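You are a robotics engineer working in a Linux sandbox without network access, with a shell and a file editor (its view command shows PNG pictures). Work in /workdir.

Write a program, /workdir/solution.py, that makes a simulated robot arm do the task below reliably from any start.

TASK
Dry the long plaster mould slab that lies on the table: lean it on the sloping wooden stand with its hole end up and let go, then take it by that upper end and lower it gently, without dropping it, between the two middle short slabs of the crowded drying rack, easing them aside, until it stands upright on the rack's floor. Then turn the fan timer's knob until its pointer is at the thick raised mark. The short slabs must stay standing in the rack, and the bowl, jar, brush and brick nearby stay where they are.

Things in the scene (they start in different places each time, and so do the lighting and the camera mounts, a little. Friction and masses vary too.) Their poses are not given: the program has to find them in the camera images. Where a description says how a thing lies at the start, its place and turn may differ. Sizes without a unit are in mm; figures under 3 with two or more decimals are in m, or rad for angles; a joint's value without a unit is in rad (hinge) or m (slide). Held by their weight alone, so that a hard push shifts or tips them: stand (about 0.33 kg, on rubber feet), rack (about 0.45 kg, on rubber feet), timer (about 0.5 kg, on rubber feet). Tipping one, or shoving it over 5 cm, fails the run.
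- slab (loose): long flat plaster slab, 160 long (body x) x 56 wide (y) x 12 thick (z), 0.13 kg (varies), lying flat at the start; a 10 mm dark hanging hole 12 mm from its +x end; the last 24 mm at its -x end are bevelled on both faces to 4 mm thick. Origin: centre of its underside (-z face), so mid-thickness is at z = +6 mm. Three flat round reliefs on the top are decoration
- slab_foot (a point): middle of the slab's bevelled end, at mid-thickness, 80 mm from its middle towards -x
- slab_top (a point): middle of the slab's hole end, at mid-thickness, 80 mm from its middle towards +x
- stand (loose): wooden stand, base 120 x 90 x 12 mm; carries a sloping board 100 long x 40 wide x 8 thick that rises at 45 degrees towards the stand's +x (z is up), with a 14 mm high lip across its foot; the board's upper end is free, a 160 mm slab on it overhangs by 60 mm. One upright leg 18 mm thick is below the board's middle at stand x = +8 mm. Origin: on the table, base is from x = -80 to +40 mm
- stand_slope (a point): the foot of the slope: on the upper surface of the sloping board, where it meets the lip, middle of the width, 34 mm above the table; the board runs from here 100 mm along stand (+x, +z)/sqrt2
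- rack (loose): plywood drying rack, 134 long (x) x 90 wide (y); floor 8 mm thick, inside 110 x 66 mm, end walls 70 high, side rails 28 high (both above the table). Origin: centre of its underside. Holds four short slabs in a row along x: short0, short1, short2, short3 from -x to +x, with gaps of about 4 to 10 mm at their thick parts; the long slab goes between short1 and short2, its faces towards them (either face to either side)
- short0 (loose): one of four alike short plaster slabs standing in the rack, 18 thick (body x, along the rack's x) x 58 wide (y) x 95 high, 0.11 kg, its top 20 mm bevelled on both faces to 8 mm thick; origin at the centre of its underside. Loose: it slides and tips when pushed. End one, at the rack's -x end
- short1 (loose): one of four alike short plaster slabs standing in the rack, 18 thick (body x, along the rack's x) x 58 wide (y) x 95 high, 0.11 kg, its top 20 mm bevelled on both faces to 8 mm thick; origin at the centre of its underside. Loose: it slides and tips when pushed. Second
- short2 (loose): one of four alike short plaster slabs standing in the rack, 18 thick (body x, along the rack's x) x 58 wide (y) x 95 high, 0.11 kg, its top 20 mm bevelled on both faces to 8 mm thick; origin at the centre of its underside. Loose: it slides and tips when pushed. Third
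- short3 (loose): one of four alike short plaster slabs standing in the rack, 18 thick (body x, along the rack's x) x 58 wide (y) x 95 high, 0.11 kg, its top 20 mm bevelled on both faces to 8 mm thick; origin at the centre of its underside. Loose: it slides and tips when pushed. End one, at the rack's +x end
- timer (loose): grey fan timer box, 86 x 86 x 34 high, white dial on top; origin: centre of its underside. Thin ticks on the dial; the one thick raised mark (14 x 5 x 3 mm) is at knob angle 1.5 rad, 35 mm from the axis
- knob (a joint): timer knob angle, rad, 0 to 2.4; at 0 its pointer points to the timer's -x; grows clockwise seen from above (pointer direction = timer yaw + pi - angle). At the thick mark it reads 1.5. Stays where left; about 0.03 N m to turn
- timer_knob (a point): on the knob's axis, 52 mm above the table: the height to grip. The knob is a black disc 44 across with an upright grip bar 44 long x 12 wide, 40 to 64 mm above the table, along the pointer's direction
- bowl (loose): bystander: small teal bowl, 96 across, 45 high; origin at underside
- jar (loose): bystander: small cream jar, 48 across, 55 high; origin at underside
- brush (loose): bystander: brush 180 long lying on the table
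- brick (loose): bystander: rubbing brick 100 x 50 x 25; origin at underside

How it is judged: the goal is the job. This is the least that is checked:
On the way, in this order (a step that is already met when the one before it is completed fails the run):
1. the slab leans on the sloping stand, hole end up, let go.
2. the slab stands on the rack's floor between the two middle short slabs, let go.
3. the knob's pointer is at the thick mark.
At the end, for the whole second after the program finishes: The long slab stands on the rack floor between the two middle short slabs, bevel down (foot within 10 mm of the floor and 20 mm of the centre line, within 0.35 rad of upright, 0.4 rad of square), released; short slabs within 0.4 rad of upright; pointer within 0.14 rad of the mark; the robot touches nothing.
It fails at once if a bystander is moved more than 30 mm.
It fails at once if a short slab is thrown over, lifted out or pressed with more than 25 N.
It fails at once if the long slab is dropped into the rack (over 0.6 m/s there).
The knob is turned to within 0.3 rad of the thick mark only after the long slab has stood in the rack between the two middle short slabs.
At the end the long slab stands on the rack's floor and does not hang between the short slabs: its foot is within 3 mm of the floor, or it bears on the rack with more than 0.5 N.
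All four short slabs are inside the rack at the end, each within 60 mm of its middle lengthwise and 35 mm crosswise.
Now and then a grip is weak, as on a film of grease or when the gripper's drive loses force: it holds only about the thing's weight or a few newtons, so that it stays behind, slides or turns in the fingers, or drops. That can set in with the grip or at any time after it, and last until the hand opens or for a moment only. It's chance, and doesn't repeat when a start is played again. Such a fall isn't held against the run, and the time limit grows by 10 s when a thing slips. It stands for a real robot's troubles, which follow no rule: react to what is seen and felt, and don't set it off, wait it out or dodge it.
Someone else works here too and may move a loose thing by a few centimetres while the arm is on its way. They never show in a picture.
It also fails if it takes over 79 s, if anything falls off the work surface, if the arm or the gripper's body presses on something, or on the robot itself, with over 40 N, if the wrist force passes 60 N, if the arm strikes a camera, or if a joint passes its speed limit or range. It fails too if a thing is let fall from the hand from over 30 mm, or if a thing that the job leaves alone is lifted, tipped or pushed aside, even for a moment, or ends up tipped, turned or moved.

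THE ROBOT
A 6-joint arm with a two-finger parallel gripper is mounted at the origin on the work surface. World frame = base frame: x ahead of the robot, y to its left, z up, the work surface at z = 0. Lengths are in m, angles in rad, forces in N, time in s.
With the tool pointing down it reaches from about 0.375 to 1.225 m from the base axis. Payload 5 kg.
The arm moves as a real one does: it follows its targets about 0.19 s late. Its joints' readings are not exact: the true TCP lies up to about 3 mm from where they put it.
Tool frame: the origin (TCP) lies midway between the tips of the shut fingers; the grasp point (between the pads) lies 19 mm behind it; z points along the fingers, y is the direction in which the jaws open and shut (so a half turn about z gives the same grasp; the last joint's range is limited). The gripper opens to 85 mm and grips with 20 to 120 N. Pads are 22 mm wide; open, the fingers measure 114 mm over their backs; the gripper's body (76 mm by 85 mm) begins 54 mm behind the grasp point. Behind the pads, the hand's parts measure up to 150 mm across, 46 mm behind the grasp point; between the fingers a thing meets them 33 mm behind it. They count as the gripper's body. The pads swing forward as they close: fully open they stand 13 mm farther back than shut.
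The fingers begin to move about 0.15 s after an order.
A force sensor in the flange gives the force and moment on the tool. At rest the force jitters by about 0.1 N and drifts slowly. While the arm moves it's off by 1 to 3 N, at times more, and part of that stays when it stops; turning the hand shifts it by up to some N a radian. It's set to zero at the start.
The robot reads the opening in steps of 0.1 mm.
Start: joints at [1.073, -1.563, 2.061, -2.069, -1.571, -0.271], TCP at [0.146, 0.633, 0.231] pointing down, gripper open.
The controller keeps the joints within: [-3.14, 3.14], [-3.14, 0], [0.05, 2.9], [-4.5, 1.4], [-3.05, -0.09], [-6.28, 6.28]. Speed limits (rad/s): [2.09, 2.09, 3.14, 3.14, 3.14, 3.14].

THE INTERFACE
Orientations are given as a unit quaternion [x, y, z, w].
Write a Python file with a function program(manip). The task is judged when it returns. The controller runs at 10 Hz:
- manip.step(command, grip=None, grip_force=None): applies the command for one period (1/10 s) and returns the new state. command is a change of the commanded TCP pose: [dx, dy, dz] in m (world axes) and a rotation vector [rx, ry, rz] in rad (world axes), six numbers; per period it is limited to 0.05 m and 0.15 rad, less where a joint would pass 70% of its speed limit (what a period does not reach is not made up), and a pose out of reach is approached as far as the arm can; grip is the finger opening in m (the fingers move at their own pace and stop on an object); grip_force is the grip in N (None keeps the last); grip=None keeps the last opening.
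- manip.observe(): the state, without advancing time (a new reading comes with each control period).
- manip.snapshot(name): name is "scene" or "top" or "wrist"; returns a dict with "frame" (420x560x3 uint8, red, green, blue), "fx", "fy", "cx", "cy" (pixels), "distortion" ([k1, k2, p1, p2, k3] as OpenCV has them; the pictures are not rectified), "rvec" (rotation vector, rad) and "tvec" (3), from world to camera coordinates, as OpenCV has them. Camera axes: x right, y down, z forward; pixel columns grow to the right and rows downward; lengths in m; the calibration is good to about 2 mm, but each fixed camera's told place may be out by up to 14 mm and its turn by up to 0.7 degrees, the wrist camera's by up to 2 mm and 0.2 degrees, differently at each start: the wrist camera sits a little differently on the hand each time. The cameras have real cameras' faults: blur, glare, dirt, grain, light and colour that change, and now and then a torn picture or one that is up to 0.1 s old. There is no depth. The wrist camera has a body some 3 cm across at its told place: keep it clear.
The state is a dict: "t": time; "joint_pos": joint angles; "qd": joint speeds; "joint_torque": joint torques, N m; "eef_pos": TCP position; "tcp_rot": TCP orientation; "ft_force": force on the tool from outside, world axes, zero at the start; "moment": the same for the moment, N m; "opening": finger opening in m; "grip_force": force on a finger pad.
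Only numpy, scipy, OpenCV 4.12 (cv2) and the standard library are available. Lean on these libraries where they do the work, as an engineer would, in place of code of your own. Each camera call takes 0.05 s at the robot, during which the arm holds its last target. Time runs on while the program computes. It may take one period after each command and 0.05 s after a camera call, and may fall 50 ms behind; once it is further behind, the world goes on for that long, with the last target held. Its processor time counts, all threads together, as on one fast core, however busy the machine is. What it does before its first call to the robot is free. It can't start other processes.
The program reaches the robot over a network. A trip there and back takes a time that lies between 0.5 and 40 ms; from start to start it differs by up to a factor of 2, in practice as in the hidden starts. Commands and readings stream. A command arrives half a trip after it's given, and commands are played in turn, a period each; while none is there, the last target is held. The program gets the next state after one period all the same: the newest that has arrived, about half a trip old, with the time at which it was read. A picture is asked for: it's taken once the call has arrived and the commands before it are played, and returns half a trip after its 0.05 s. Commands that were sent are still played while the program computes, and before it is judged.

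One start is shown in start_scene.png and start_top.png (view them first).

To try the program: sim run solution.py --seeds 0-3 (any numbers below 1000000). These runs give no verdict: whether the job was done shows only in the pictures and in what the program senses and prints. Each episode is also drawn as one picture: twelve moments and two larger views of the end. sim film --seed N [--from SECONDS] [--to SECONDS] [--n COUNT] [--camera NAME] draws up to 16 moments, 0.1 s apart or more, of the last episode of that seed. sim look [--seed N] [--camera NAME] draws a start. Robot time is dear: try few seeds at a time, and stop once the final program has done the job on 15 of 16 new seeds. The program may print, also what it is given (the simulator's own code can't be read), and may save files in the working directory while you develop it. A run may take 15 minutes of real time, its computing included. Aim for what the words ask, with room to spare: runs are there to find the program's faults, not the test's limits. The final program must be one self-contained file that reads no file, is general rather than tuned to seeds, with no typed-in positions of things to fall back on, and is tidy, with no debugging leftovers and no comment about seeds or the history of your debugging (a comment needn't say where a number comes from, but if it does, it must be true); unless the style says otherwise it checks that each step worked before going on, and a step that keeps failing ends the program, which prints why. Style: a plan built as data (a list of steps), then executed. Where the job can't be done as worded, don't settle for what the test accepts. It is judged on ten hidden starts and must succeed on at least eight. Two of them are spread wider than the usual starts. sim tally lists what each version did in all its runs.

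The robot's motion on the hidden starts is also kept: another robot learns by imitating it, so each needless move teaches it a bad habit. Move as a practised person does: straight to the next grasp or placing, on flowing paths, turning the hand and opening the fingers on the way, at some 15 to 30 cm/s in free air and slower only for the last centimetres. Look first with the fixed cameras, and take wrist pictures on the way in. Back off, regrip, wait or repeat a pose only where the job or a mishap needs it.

View /workdir/start_scene.png

View /workdir/start_top.png

```bash
cd /workdir; ls -la; sim --help; nproc; python3 -c "import cv2,scipy,numpy;print(cv2.__version__,scipy.__version__,numpy.__version__)"; pip list 2>/dev/null
```

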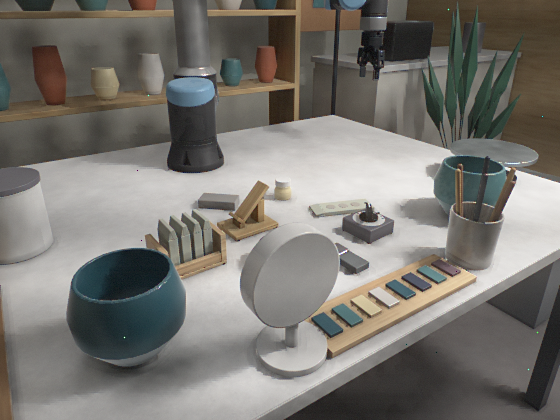

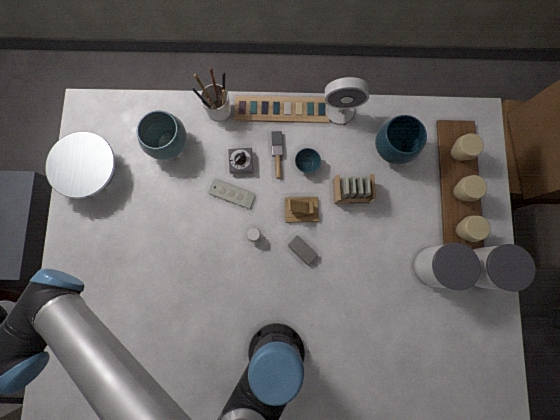

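```text
total 692
drwxr-xr-x  3 agent agent   4096 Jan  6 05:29 .
drwxr-xr-x 23 root  root    4096 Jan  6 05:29 ..
drwxr-xr-x  2 agent agent   4096 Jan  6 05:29 pics
-rw-r--r--  1 agent agent 342504 Jan  1  1970 start_scene.png
-rw-r--r--  1 agent agent 350024 Jan  1  1970 start_top.png
usage: sim [-h] {run,look,film,tally} ...

positional arguments:
  {run,look,film,tally}

options:
  -h, --help            show this help message and exit
4
4.12.0 1.16.1 2.3.5
```

```bash
cd /workdir; for c in run look film tally; do sim $c --help; done; ls pics; sim look --seed 1; sim look --seed 2 --camera top; ls pics
```

```text
usage: sim run [-h] [--seeds SEEDS] [--film] program

positional arguments:
  program

options:
  -h, --help     show this help message and exit
  --seeds SEEDS
  --film
usage: sim look [-h] [--seed SEED] [--camera CAMERA]

options:
  -h, --help       show this help message and exit
  --seed SEED
  --camera CAMERA
usage: sim film [-h] [--seed SEED] [--from START] [--to STOP] [--n N]
                [--camera CAMERA]

options:
  -h, --help       show this help message and exit
  --seed SEED
  --from START
  --to STOP
  --n N
  --camera CAMERA
usage: sim tally [-h] [program]

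positional arguments:
  program

options:
  -h, --help  show this help message and exit
picture: /workdir/pics/look_1.png
picture: /workdir/pics/look_2.png
look_1.png
look_2.png
```

View /workdir/pics/look_1.png

View /workdir/pics/look_2.png

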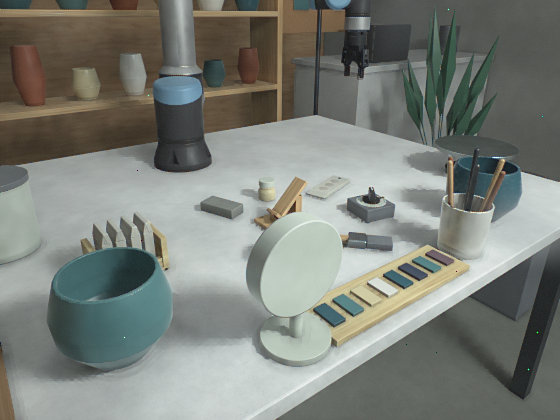

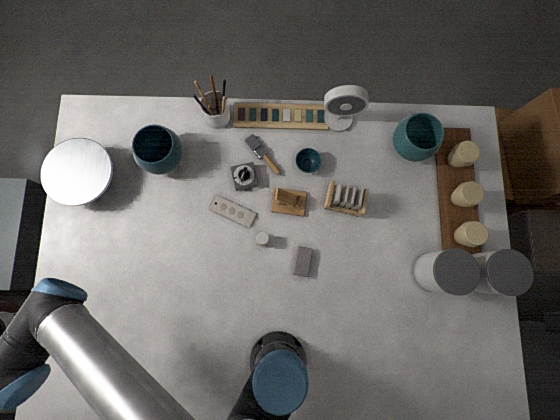

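```bash
mkdir -p /workdir/d && cd /workdir && cat > probe.py <<'E'
import numpy as np, pickle, time, os
from scipy.spatial.transform import Rotation as R
def program(m):
    s=m.observe(); print(s)
    out=[]
    for n in ("top","scene","wrist","top","top"):
        p=m.snapshot(n); out.append((n,p,m.observe()))
        print(n,{k:v for k,v in p.items() if k!='frame'})
        Rm=R.from_rotvec(p['rvec']).as_matrix(); c=-Rm.T@np.array(p['tvec']); print('pos',c)
        if n=='wrist':
            T=R.from_quat(s['tcp_rot']).as_matrix(); print('in tool',T.T@(c-s['eef_pos']),'\n',T.T@Rm.T,'\n',T)
    pickle.dump(out,open('d/p0_%d.pkl'%time.time_ns(),'wb'))
E
sim run probe.py --seeds 0; ls d
```

```text
seed 0: ran (1.62 s)
  peaks (forces smoothed over 0.04 s; joint_speed as a share of its limit): {'wrist_N': 0.03, 'joint_speed': 0.0}
  printed:
    {'t': 0.0, 'joint_pos': array([ 1.0729968 , -1.56330159,  2.06120592, -2.06879892, -1.57080048,
           -0.27100829]), 'qd': array([ 9.73786084e-04, -3.58558706e-04, -1.46994146e-03, -1.15068385e-04,
           -9.75041025e-04, -9.40762896e-05]), 'joint_torque': array([ 7.98803684e-03, -4.19245958e+01, -4.15405676e+01, -4.12132578e+00,
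           -6.77039333e-03,  2.37218305e-03]), 'eef_pos': array([0.14617013, 0.63336817, 0.23134333]), 'tcp_rot': array([ 7.82576541e-01,  6.22554379e-01,  4.60433627e-05, -1.72629628e-05]), 'ft_force': array([0., 0., 0.]), 'moment': array([-3.81250857e-05, -5.36432136e-04,  3.24493378e-04]), 'grip_force': 0.0, 'opening': 0.08535}
    top {'fx': 339.99875, 'fy': 339.955, 'cx': 275.39625, 'cy': 213.56875, 'distortion': array([-0.04981,  0.05189, -0.00034,  0.00079, -0.01515]), 'rvec': array([ 2.11366833, -2.14107685,  0.19594441]), 'tvec': array([0.02060477, 0.50026283, 1.11582274])}
    pos [0.29096113 0.01813055 1.1877545 ]
    scene {'fx': 428.39124999999996, 'fy': 428.39124999999996, 'cx': 276.79625000000004, 'cy': 189.97875, 'distortion': array([0., 0., 0., 0., 0.]), 'rvec': array([ 1.81516386,  0.94335856, -0.60275438]), 'tvec': array([-0.30222955, -0.09421746,  1.44769205])}
    pos [ 1.28215634 -0.54060792  0.50975493]
    wrist {'fx': 369.36666666666673, 'fy': 369.36666666666673, 'cx': 276.93333333333334, 'cy': 209.61666666666667, 'distortion': array([0.043, 0.   , 0.   , 0.   , 0.   ]), 'rvec': array([-2.82496357,  0.32245396,  0.04832415]), 'tvec': array([0.00832307, 0.58143693, 0.57302561])}
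    pos [0.15508809 0.70799256 0.37575356]
    in tool [ 0.0747322  -0.00808548 -0.14440349] 
     [[-4.74600009e-04 -9.55369782e-01 -2.95412178e-01]
     [ 9.99999861e-01 -5.21343196e-04  7.94672465e-05]
     [-2.29931735e-04 -2.95412099e-01  9.55369896e-01]] 
     [[ 2.24852086e-01  9.74392907e-01  5.05706448e-05]
     [ 9.74392904e-01 -2.24852089e-01  8.43481736e-05]
     [ 9.35591772e-05  3.03098147e-05 -9.99999995e-01]]
    top {'fx': 339.99875, 'fy': 339.955, 'cx': 275.39625, 'cy': 213.56875, 'distortion': array([-0.04981,  0.05189, -0.00034,  0.00079, -0.01515]), 'rvec': array([ 2.11366833, -2.14107685,  0.19594441]), 'tvec': array([0.02060477, 0.50026283, 1.11582274])}
    pos [0.29096113 0.01813055 1.1877545 ]
    top {'fx': 339.99875, 'fy': 339.955, 'cx': 275.39625, 'cy': 213.56875, 'distortion': array([-0.04981,  0.05189, -0.00034,  0.00079, -0.01515]), 'rvec': array([ 2.11366833, -2.14107685,  0.19594441]), 'tvec': array([0.02060477, 0.50026283, 1.11582274])}
    pos [0.29096113 0.01813055 1.1877545 ]
1 run
p0_1799213388708905109.pkl
```

```bash
cd /workdir && rm d/* && cat > probe.py <<'E'
import numpy as np, pickle, time, os
def program(m):
    out=[]
    for n in ("top","scene","top","top"):
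        p=m.snapshot(n); out.append((n,p,m.observe()))
    f='d/p0_%d.pkl'%time.time_ns(); print(f)
    pickle.dump(out,open(f,'wb'))
E
sim run probe.py --seeds 0-15 | grep -E "seed|pkl" | paste - - | awk '{gsub(":","",$2); system("mv "$NF" d/start_"$2".pkl"); print}'
cat > util.py <<'E'
import numpy as np, cv2, pickle
from scipy.spatial.transform import Rotation as R
def proj(p,X):
    K=np.array([[p['fx'],0,p['cx']],[0,p['fy'],p['cy']],[0,0,1]])
    return cv2.projectPoints(np.asarray(X,float).reshape(-1,3),np.array(p['rvec']),np.array(p['tvec']),K,np.array(p['distortion']))[0].reshape(-1,2)
def ortho(p,z=0.01,res=0.0013,x=(0.22,0.80),y=(-0.42,0.36)):
    xs=np.arange(x[1],x[0],-res); ys=np.arange(y[1],y[0],-res)
    X,Y=np.meshgrid(xs,ys,indexing='ij')
    uv=proj(p,np.stack([X,Y,X*0+z],-1)).reshape(*X.shape,2).astype(np.float32)
    return cv2.remap(p['frame'],uv[...,0],uv[...,1],cv2.INTER_CUBIC)
def sheet(ims,n,f):
    while len(ims)%n: ims.append(ims[0]*0)
    cv2.imwrite(f,np.vstack([np.hstack(ims[i:i+n]) for i in range(0,len(ims),n)])[...,::-1])
E
python3 -c "
from util import *
ims=[ortho(pickle.load(open(f'd/start_{i}.pkl','rb'))[0][1]) for i in range(16)]
sheet(ims[:9],3,'pics/a.png');sheet(ims[9:],3,'pics/b.png')"
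```

View /workdir/pics/a.png

View /workdir/pics/b.png

```text
seed 0 ran (1.56 s) d/p0_1799213426895693293.pkl
seed 1 ran (1.55 s) d/p0_1799213427308050348.pkl
seed 2 ran (1.55 s) d/p0_1799213427342386032.pkl
seed 3 ran (1.54 s) d/p0_1799213428198277304.pkl
seed 4 ran (1.57 s) d/p0_1799213430828920146.pkl
seed 5 ran (1.55 s) d/p0_1799213431134912535.pkl
seed 6 ran (1.57 s) d/p0_1799213430850584781.pkl
seed 7 ran (1.55 s) d/p0_1799213432021929199.pkl
seed 8 ran (1.56 s) d/p0_1799213434584320942.pkl
seed 9 ran (1.54 s) d/p0_1799213434604425596.pkl
seed 10 ran (1.57 s) d/p0_1799213434928247338.pkl
seed 11 ran (1.57 s) d/p0_1799213435907169028.pkl
seed 12 ran (1.55 s) d/p0_1799213438191727702.pkl
seed 13 ran (1.55 s) d/p0_1799213438535049158.pkl
seed 14 ran (1.55 s) d/p0_1799213438779091372.pkl
seed 15 ran (1.55 s) d/p0_1799213439491210842.pkl
```

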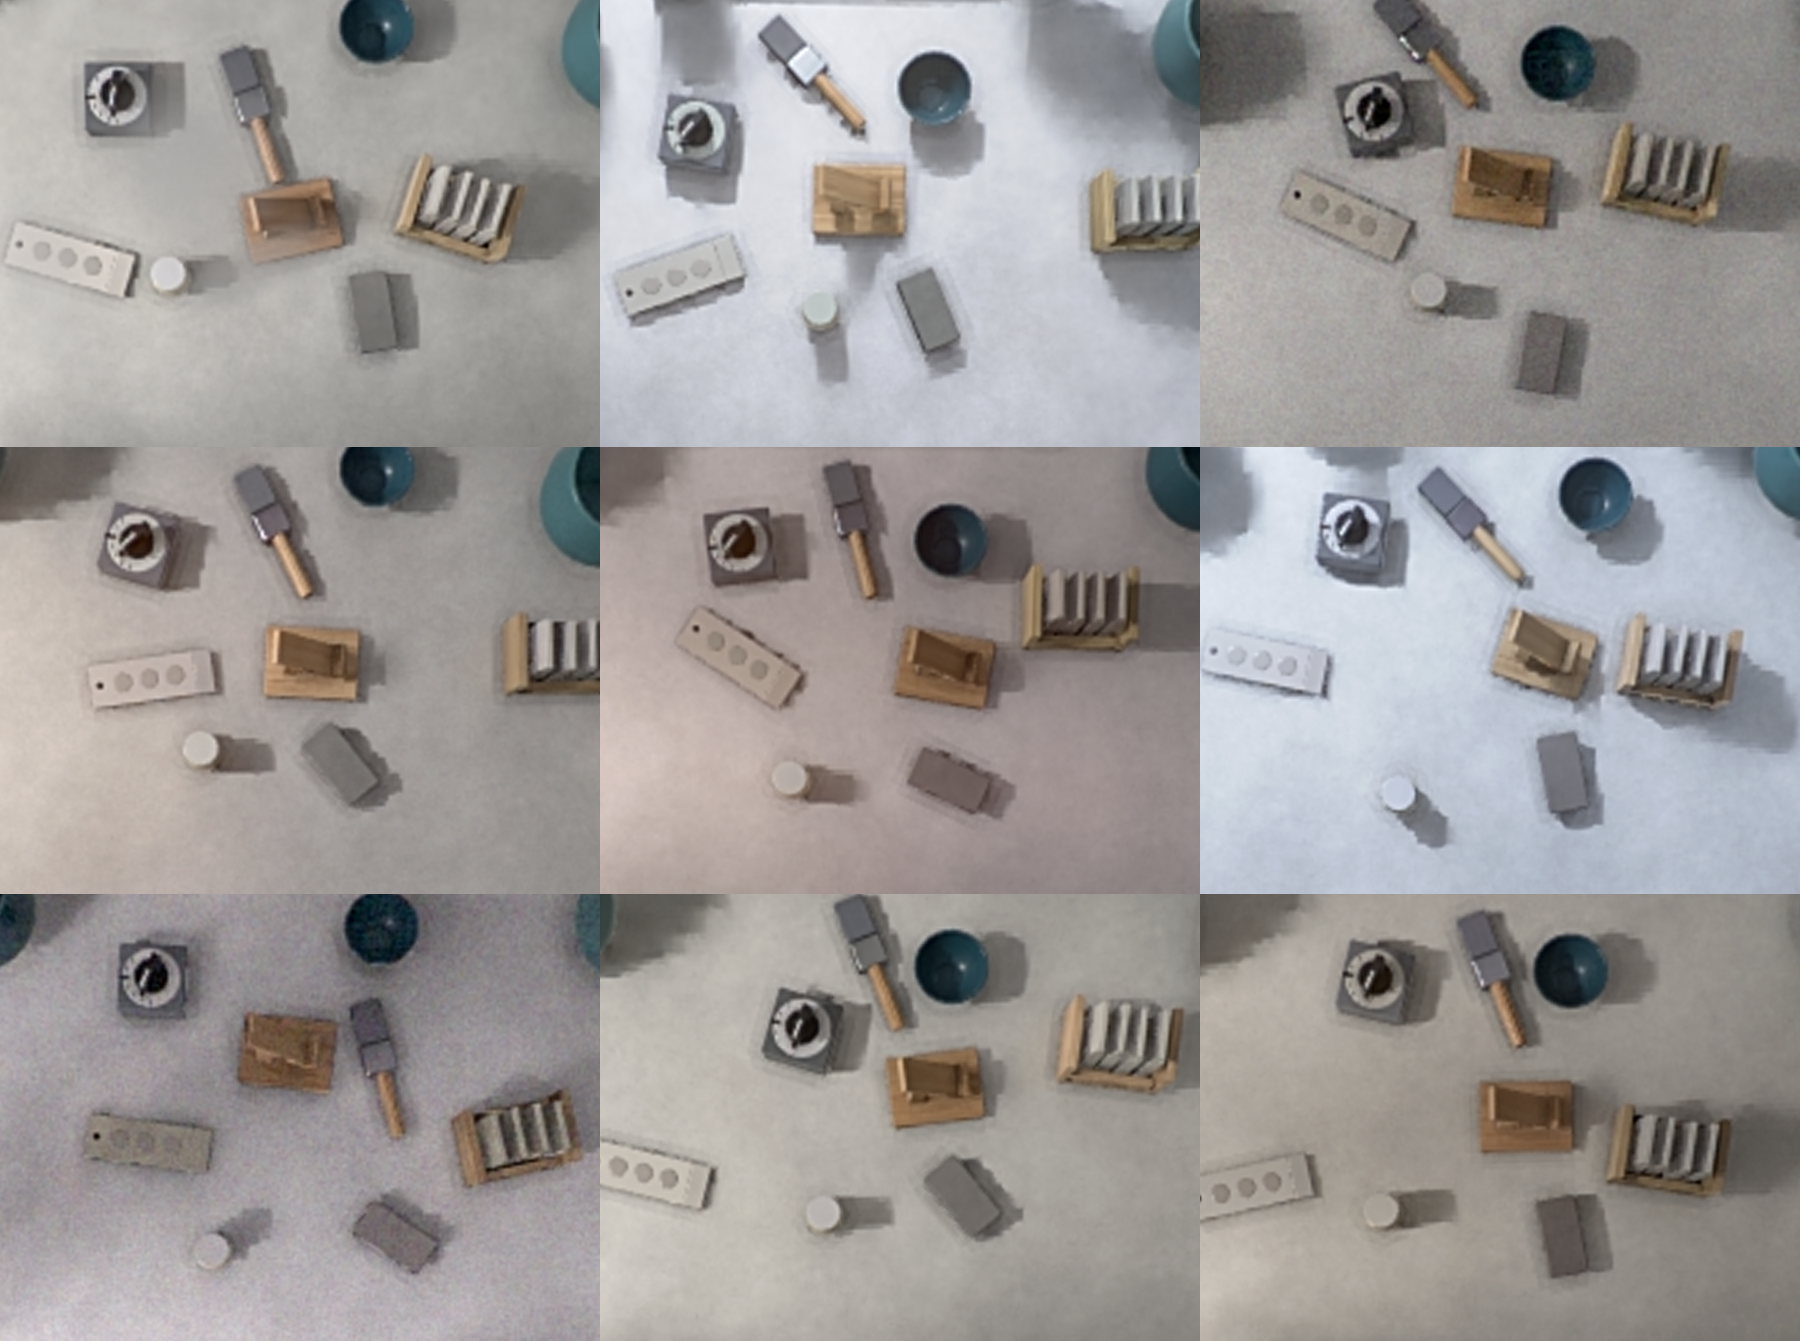

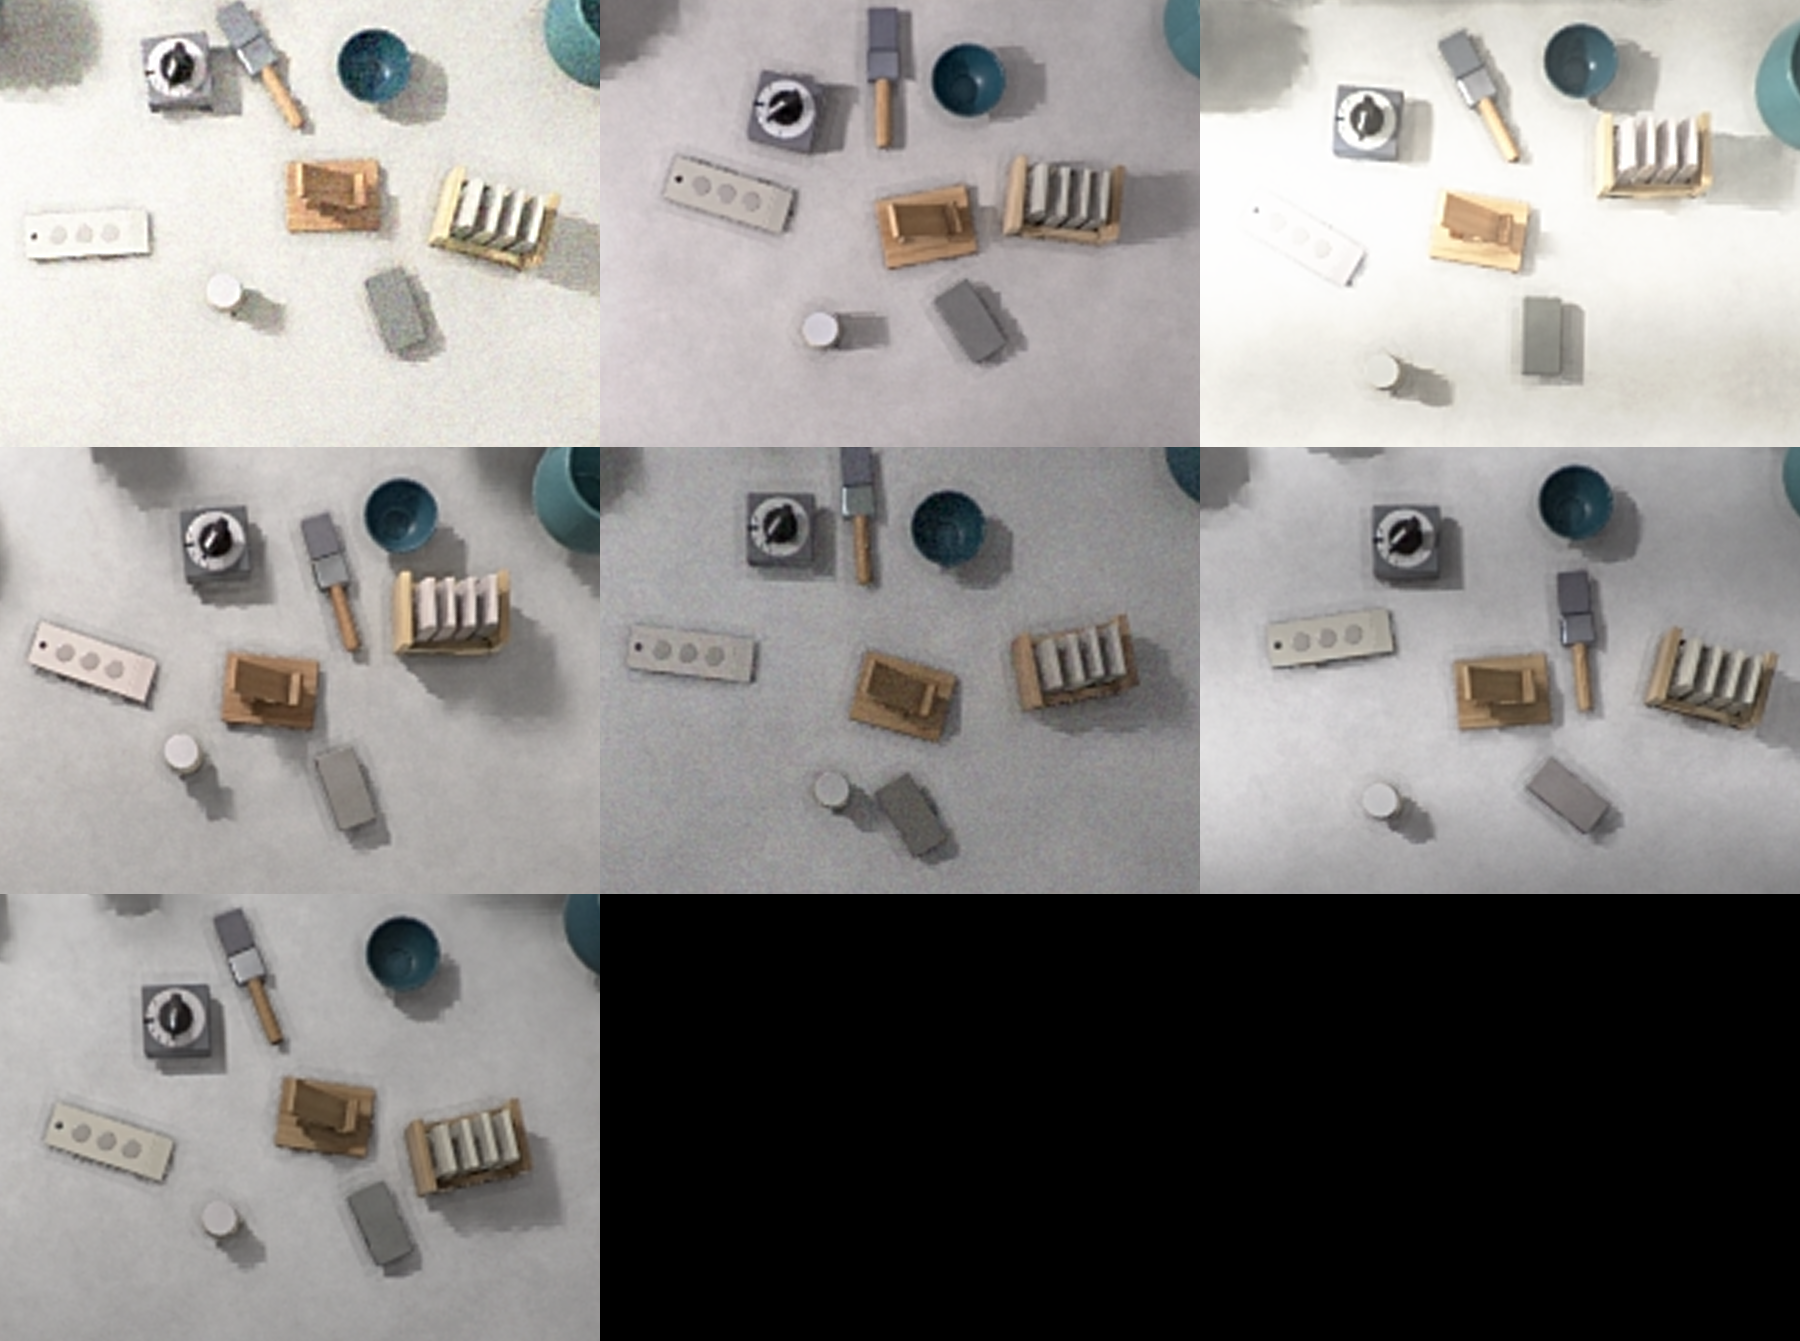

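```bash
cd /workdir && cat > probe.py <<'E'
import numpy as np, pickle, time, os
from scipy.spatial.transform import Rotation as R
def down(yaw): return R.from_euler('z',yaw)*R.from_euler('x',np.pi)
def program(m):
    s=m.observe(); P=s['eef_pos'].copy(); Q=R.from_quat(s['tcp_rot']); out=[]; log=[]
    def go(p,q,grip=None):
        nonlocal P,Q
        d=np.array(p)-P; r=(q*Q.inv()).as_rotvec()
        n=int(max(np.linalg.norm(d)/0.02,np.linalg.norm(r)/0.08,4))+1
        u=np.linspace(0,1,n+1); u=u*u*(3-2*u)
        for k in np.diff(u):
            s=m.step(np.r_[d*k,r*k],grip); P=P+d*k; log.append((P.copy(),s))
        Q=q
        for i in range(5): s=m.step(np.zeros(6)); log.append((P.copy(),s))
        print(s['eef_pos']-P,s['joint_pos'].round(2),s['ft_force'].round(2))
        out.append(('wrist',m.snapshot('wrist'),m.observe()))
    Y=np.pi/2
    go([.46,.27,.14],down(Y))
    go([.46,.27,.05],down(Y))
    go([.514,-.03,.17],down(Y))
    go([.514,-.09,.16],R.from_euler('x',.7)*down(Y))
    go([.514,.08,.18],R.from_euler('x',-.78)*down(np.pi),.04)
    go([.44,-.02,.15],R.from_euler('y',-.6)*down(np.pi),.012)
    go([.527,-.238,.25],down(np.pi))
    go([.527,-.238,.16],down(np.pi))
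    go([.46,-.238,.14],R.from_euler('y',-.5)*down(np.pi),.085)
    go([.673,.208,.16],down(np.pi),.04)
    go([.673,.208,.09],down(np.pi))
    out.append(('top',m.snapshot('top'),m.observe()))
    pickle.dump((out,log),open('d/close.pkl','wb'))
E
sim run probe.py --seeds 0; python3 -c "
from util import *
o,l=pickle.load(open('d/close.pkl','rb'))
sheet([p['frame'] for n,p,s in o],3,'pics/a.png')
for P,s in l[:35]: print(round(s['t'],3),P.round(4),s['eef_pos'].round(4),s['ft_force'].round(2))"
```

View /workdir/pics/a.png

```text
seed 0: ran (22.59 s)
  peaks (forces smoothed over 0.04 s; joint_speed as a share of its limit): {'wrist_N': 1.44, 'joint_speed': 0.61}
  printed:
    [-4.19945109e-05  5.39395617e-05  1.45431134e-05] [ 0.2  -1.67  2.35 -2.26 -1.57 -1.37] [-1.48  0.42 -0.43]
    [-1.98565610e-05 -2.37881816e-06  1.87489687e-04] [ 0.2  -1.51  2.43 -2.49 -1.57 -1.37] [-1.55  0.63  0.39]
    [-8.05770245e-06  8.83592906e-05 -2.91492603e-05] [-0.4  -1.74  2.35 -2.18 -1.57 -1.97] [-1.19  0.5  -0.52]
    [-4.13834529e-06  3.40461628e-05 -1.91596722e-05] [-0.8  -1.57  2.23 -1.69 -1.1  -2.5 ] [-0.67  0.42  2.63]
    [-1.06332053e-05 -1.34541364e-05 -7.79615933e-06] [ 0.2  -1.54  2.27 -2.11 -2.33 -2.86] [-5.86 -5.28  0.25]
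    [1.43922711e-05 7.27485301e-06 1.17735741e-05] [-0.75 -2.15  2.83 -2.71 -1.18 -3.8 ] [-4.24 -4.11 -2.82]
    [-2.69462499e-05  9.89910758e-05 -4.84237261e-05] [-0.73 -1.71  2.16 -2.02 -1.57 -3.87] [-6.15 -4.69 -0.5 ]
    [-1.56015957e-05  1.50350926e-05  1.88386108e-04] [-0.73 -1.61  2.26 -2.22 -1.57 -3.87] [-4.79 -4.55  0.16]
    [ 5.80501026e-05 -9.77312707e-06 -7.03896504e-07] [-1.09 -1.83  2.62 -2.62 -1.13 -4.17] [-4.72 -5.32 -2.19]
    [-3.17998553e-05 -5.65429626e-05 -6.21691605e-06] [ 0.05 -1.41  2.03 -2.2  -1.57 -3.09] [-5.99 -4.78  0.02]
    [-2.24275005e-05  3.73497351e-06  1.36150699e-04] [ 0.05 -1.32  2.09 -2.34 -1.57 -3.09] [-5.88 -4.48  0.15]
seed 0 drawn, picture: /workdir/pics/film_18_0.png
1 run
0.092 [0.1476 0.6317 0.2309] [0.1463 0.6333 0.2313] [-0.26 -0.    0.35]
0.192 [0.1519 0.6268 0.2297] [0.1469 0.6326 0.2312] [-0.82  0.9   0.28]
0.292 [0.1586 0.6189 0.2277] [0.1492 0.6299 0.2305] [-0.45 -0.23 -0.34]
0.392 [0.1677 0.6084 0.2251] [0.1538 0.6247 0.2292] [-1.84  0.66  0.99]
0.492 [0.1788 0.5956 0.2218] [0.1607 0.6167 0.2271] [-0.63  1.31  0.23]
0.592 [0.1917 0.5806 0.2181] [0.1699 0.6063 0.2246] [-2.17  1.32 -1.29]
0.692 [0.2062 0.5639 0.2139] [0.1811 0.5935 0.2214] [-2.17  1.37 -0.09]
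0.792 [0.222  0.5456 0.2093] [0.1941 0.5786 0.2176] [-1.48  1.48 -0.84]
0.892 [0.2389 0.526  0.2044] [0.2086 0.562  0.2135] [-1.36 -0.07 -1.73]
0.992 [0.2566 0.5055 0.1992] [0.2245 0.5438 0.2089] [-0.73  1.3  -0.79]
1.092 [0.275  0.4842 0.1939] [0.2413 0.5244 0.204 ] [-1.16  0.68  0.02]
1.192 [0.2937 0.4626 0.1884] [0.259  0.504  0.1988] [-0.45  0.51 -0.33]
1.292 [0.3125 0.4408 0.1829] [0.2773 0.483  0.1935] [-2.51 -0.4  -0.17]
1.392 [0.3312 0.4191 0.1775] [0.2959 0.4615 0.1881] [-1.05  1.86 -0.89]
1.492 [0.3495 0.3979 0.1722] [0.3146 0.4399 0.1827] [-0.27  1.3   0.1 ]
1.592 [0.3673 0.3774 0.167 ] [0.3331 0.4185 0.1772] [-1.58  1.78  0.61]
1.692 [0.3842 0.3578 0.1621] [0.3511 0.3975 0.1719] [-1.19 -0.3  -1.05]
1.792 [0.4    0.3395 0.1575] [0.3686 0.3772 0.1668] [-2.34  1.01 -0.99]
1.892 [0.4144 0.3227 0.1533] [0.3852 0.3579 0.162 ] [0.59 0.57 0.23]
1.992 [0.4274 0.3078 0.1495] [0.4007 0.3398 0.1574] [-0.76  0.81 -0.21]
2.092 [0.4385 0.2949 0.1463] [0.4148 0.3233 0.1533] [-1.04  0.49 -0.66]
2.192 [0.4475 0.2844 0.1436] [0.4274 0.3085 0.1496] [-1.8   0.1  -0.38]
2.292 [0.4543 0.2766 0.1417] [0.4381 0.2959 0.1464] [-0.6   0.99  0.09]
2.392 [0.4585 0.2717 0.1404] [0.4468 0.2857 0.1439] [-1.52 -0.45 -1.11]
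2.492 [0.46 0.27 0.14] [0.4532 0.2781 0.142 ] [-1.71 -0.35 -1.3 ]
2.592 [0.46 0.27 0.14] [0.4571 0.2734 0.1408] [-1.36  0.19 -0.34]
2.692 [0.46 0.27 0.14] [0.459  0.2713 0.1403] [-1.46  0.31 -0.49]
2.792 [0.46 0.27 0.14] [0.4596 0.2704 0.1401] [-1.39  0.71 -0.54]
2.892 [0.46 0.27 0.14] [0.4599 0.2701 0.14  ] [-1.56 -0.06 -0.26]
2.992 [0.46 0.27 0.14] [0.46   0.2701 0.14  ] [-1.48  0.42 -0.43]
3.158 [0.46   0.27   0.1306] [0.46   0.27   0.1398] [-1.49  0.31 -0.13]
3.258 [0.46   0.27   0.1083] [0.4603 0.2701 0.1357] [-0.82  0.61  1.74]
3.358 [0.46   0.27   0.0817] [0.4606 0.2702 0.1233] [-1.77 -1.18  0.85]
3.458 [0.46   0.27   0.0594] [0.4609 0.2702 0.1032] [-1.33  0.93  1.05]
3.558 [0.46 0.27 0.05] [0.4607 0.2702 0.0808] [-0.37 -1.63 -1.62]
```

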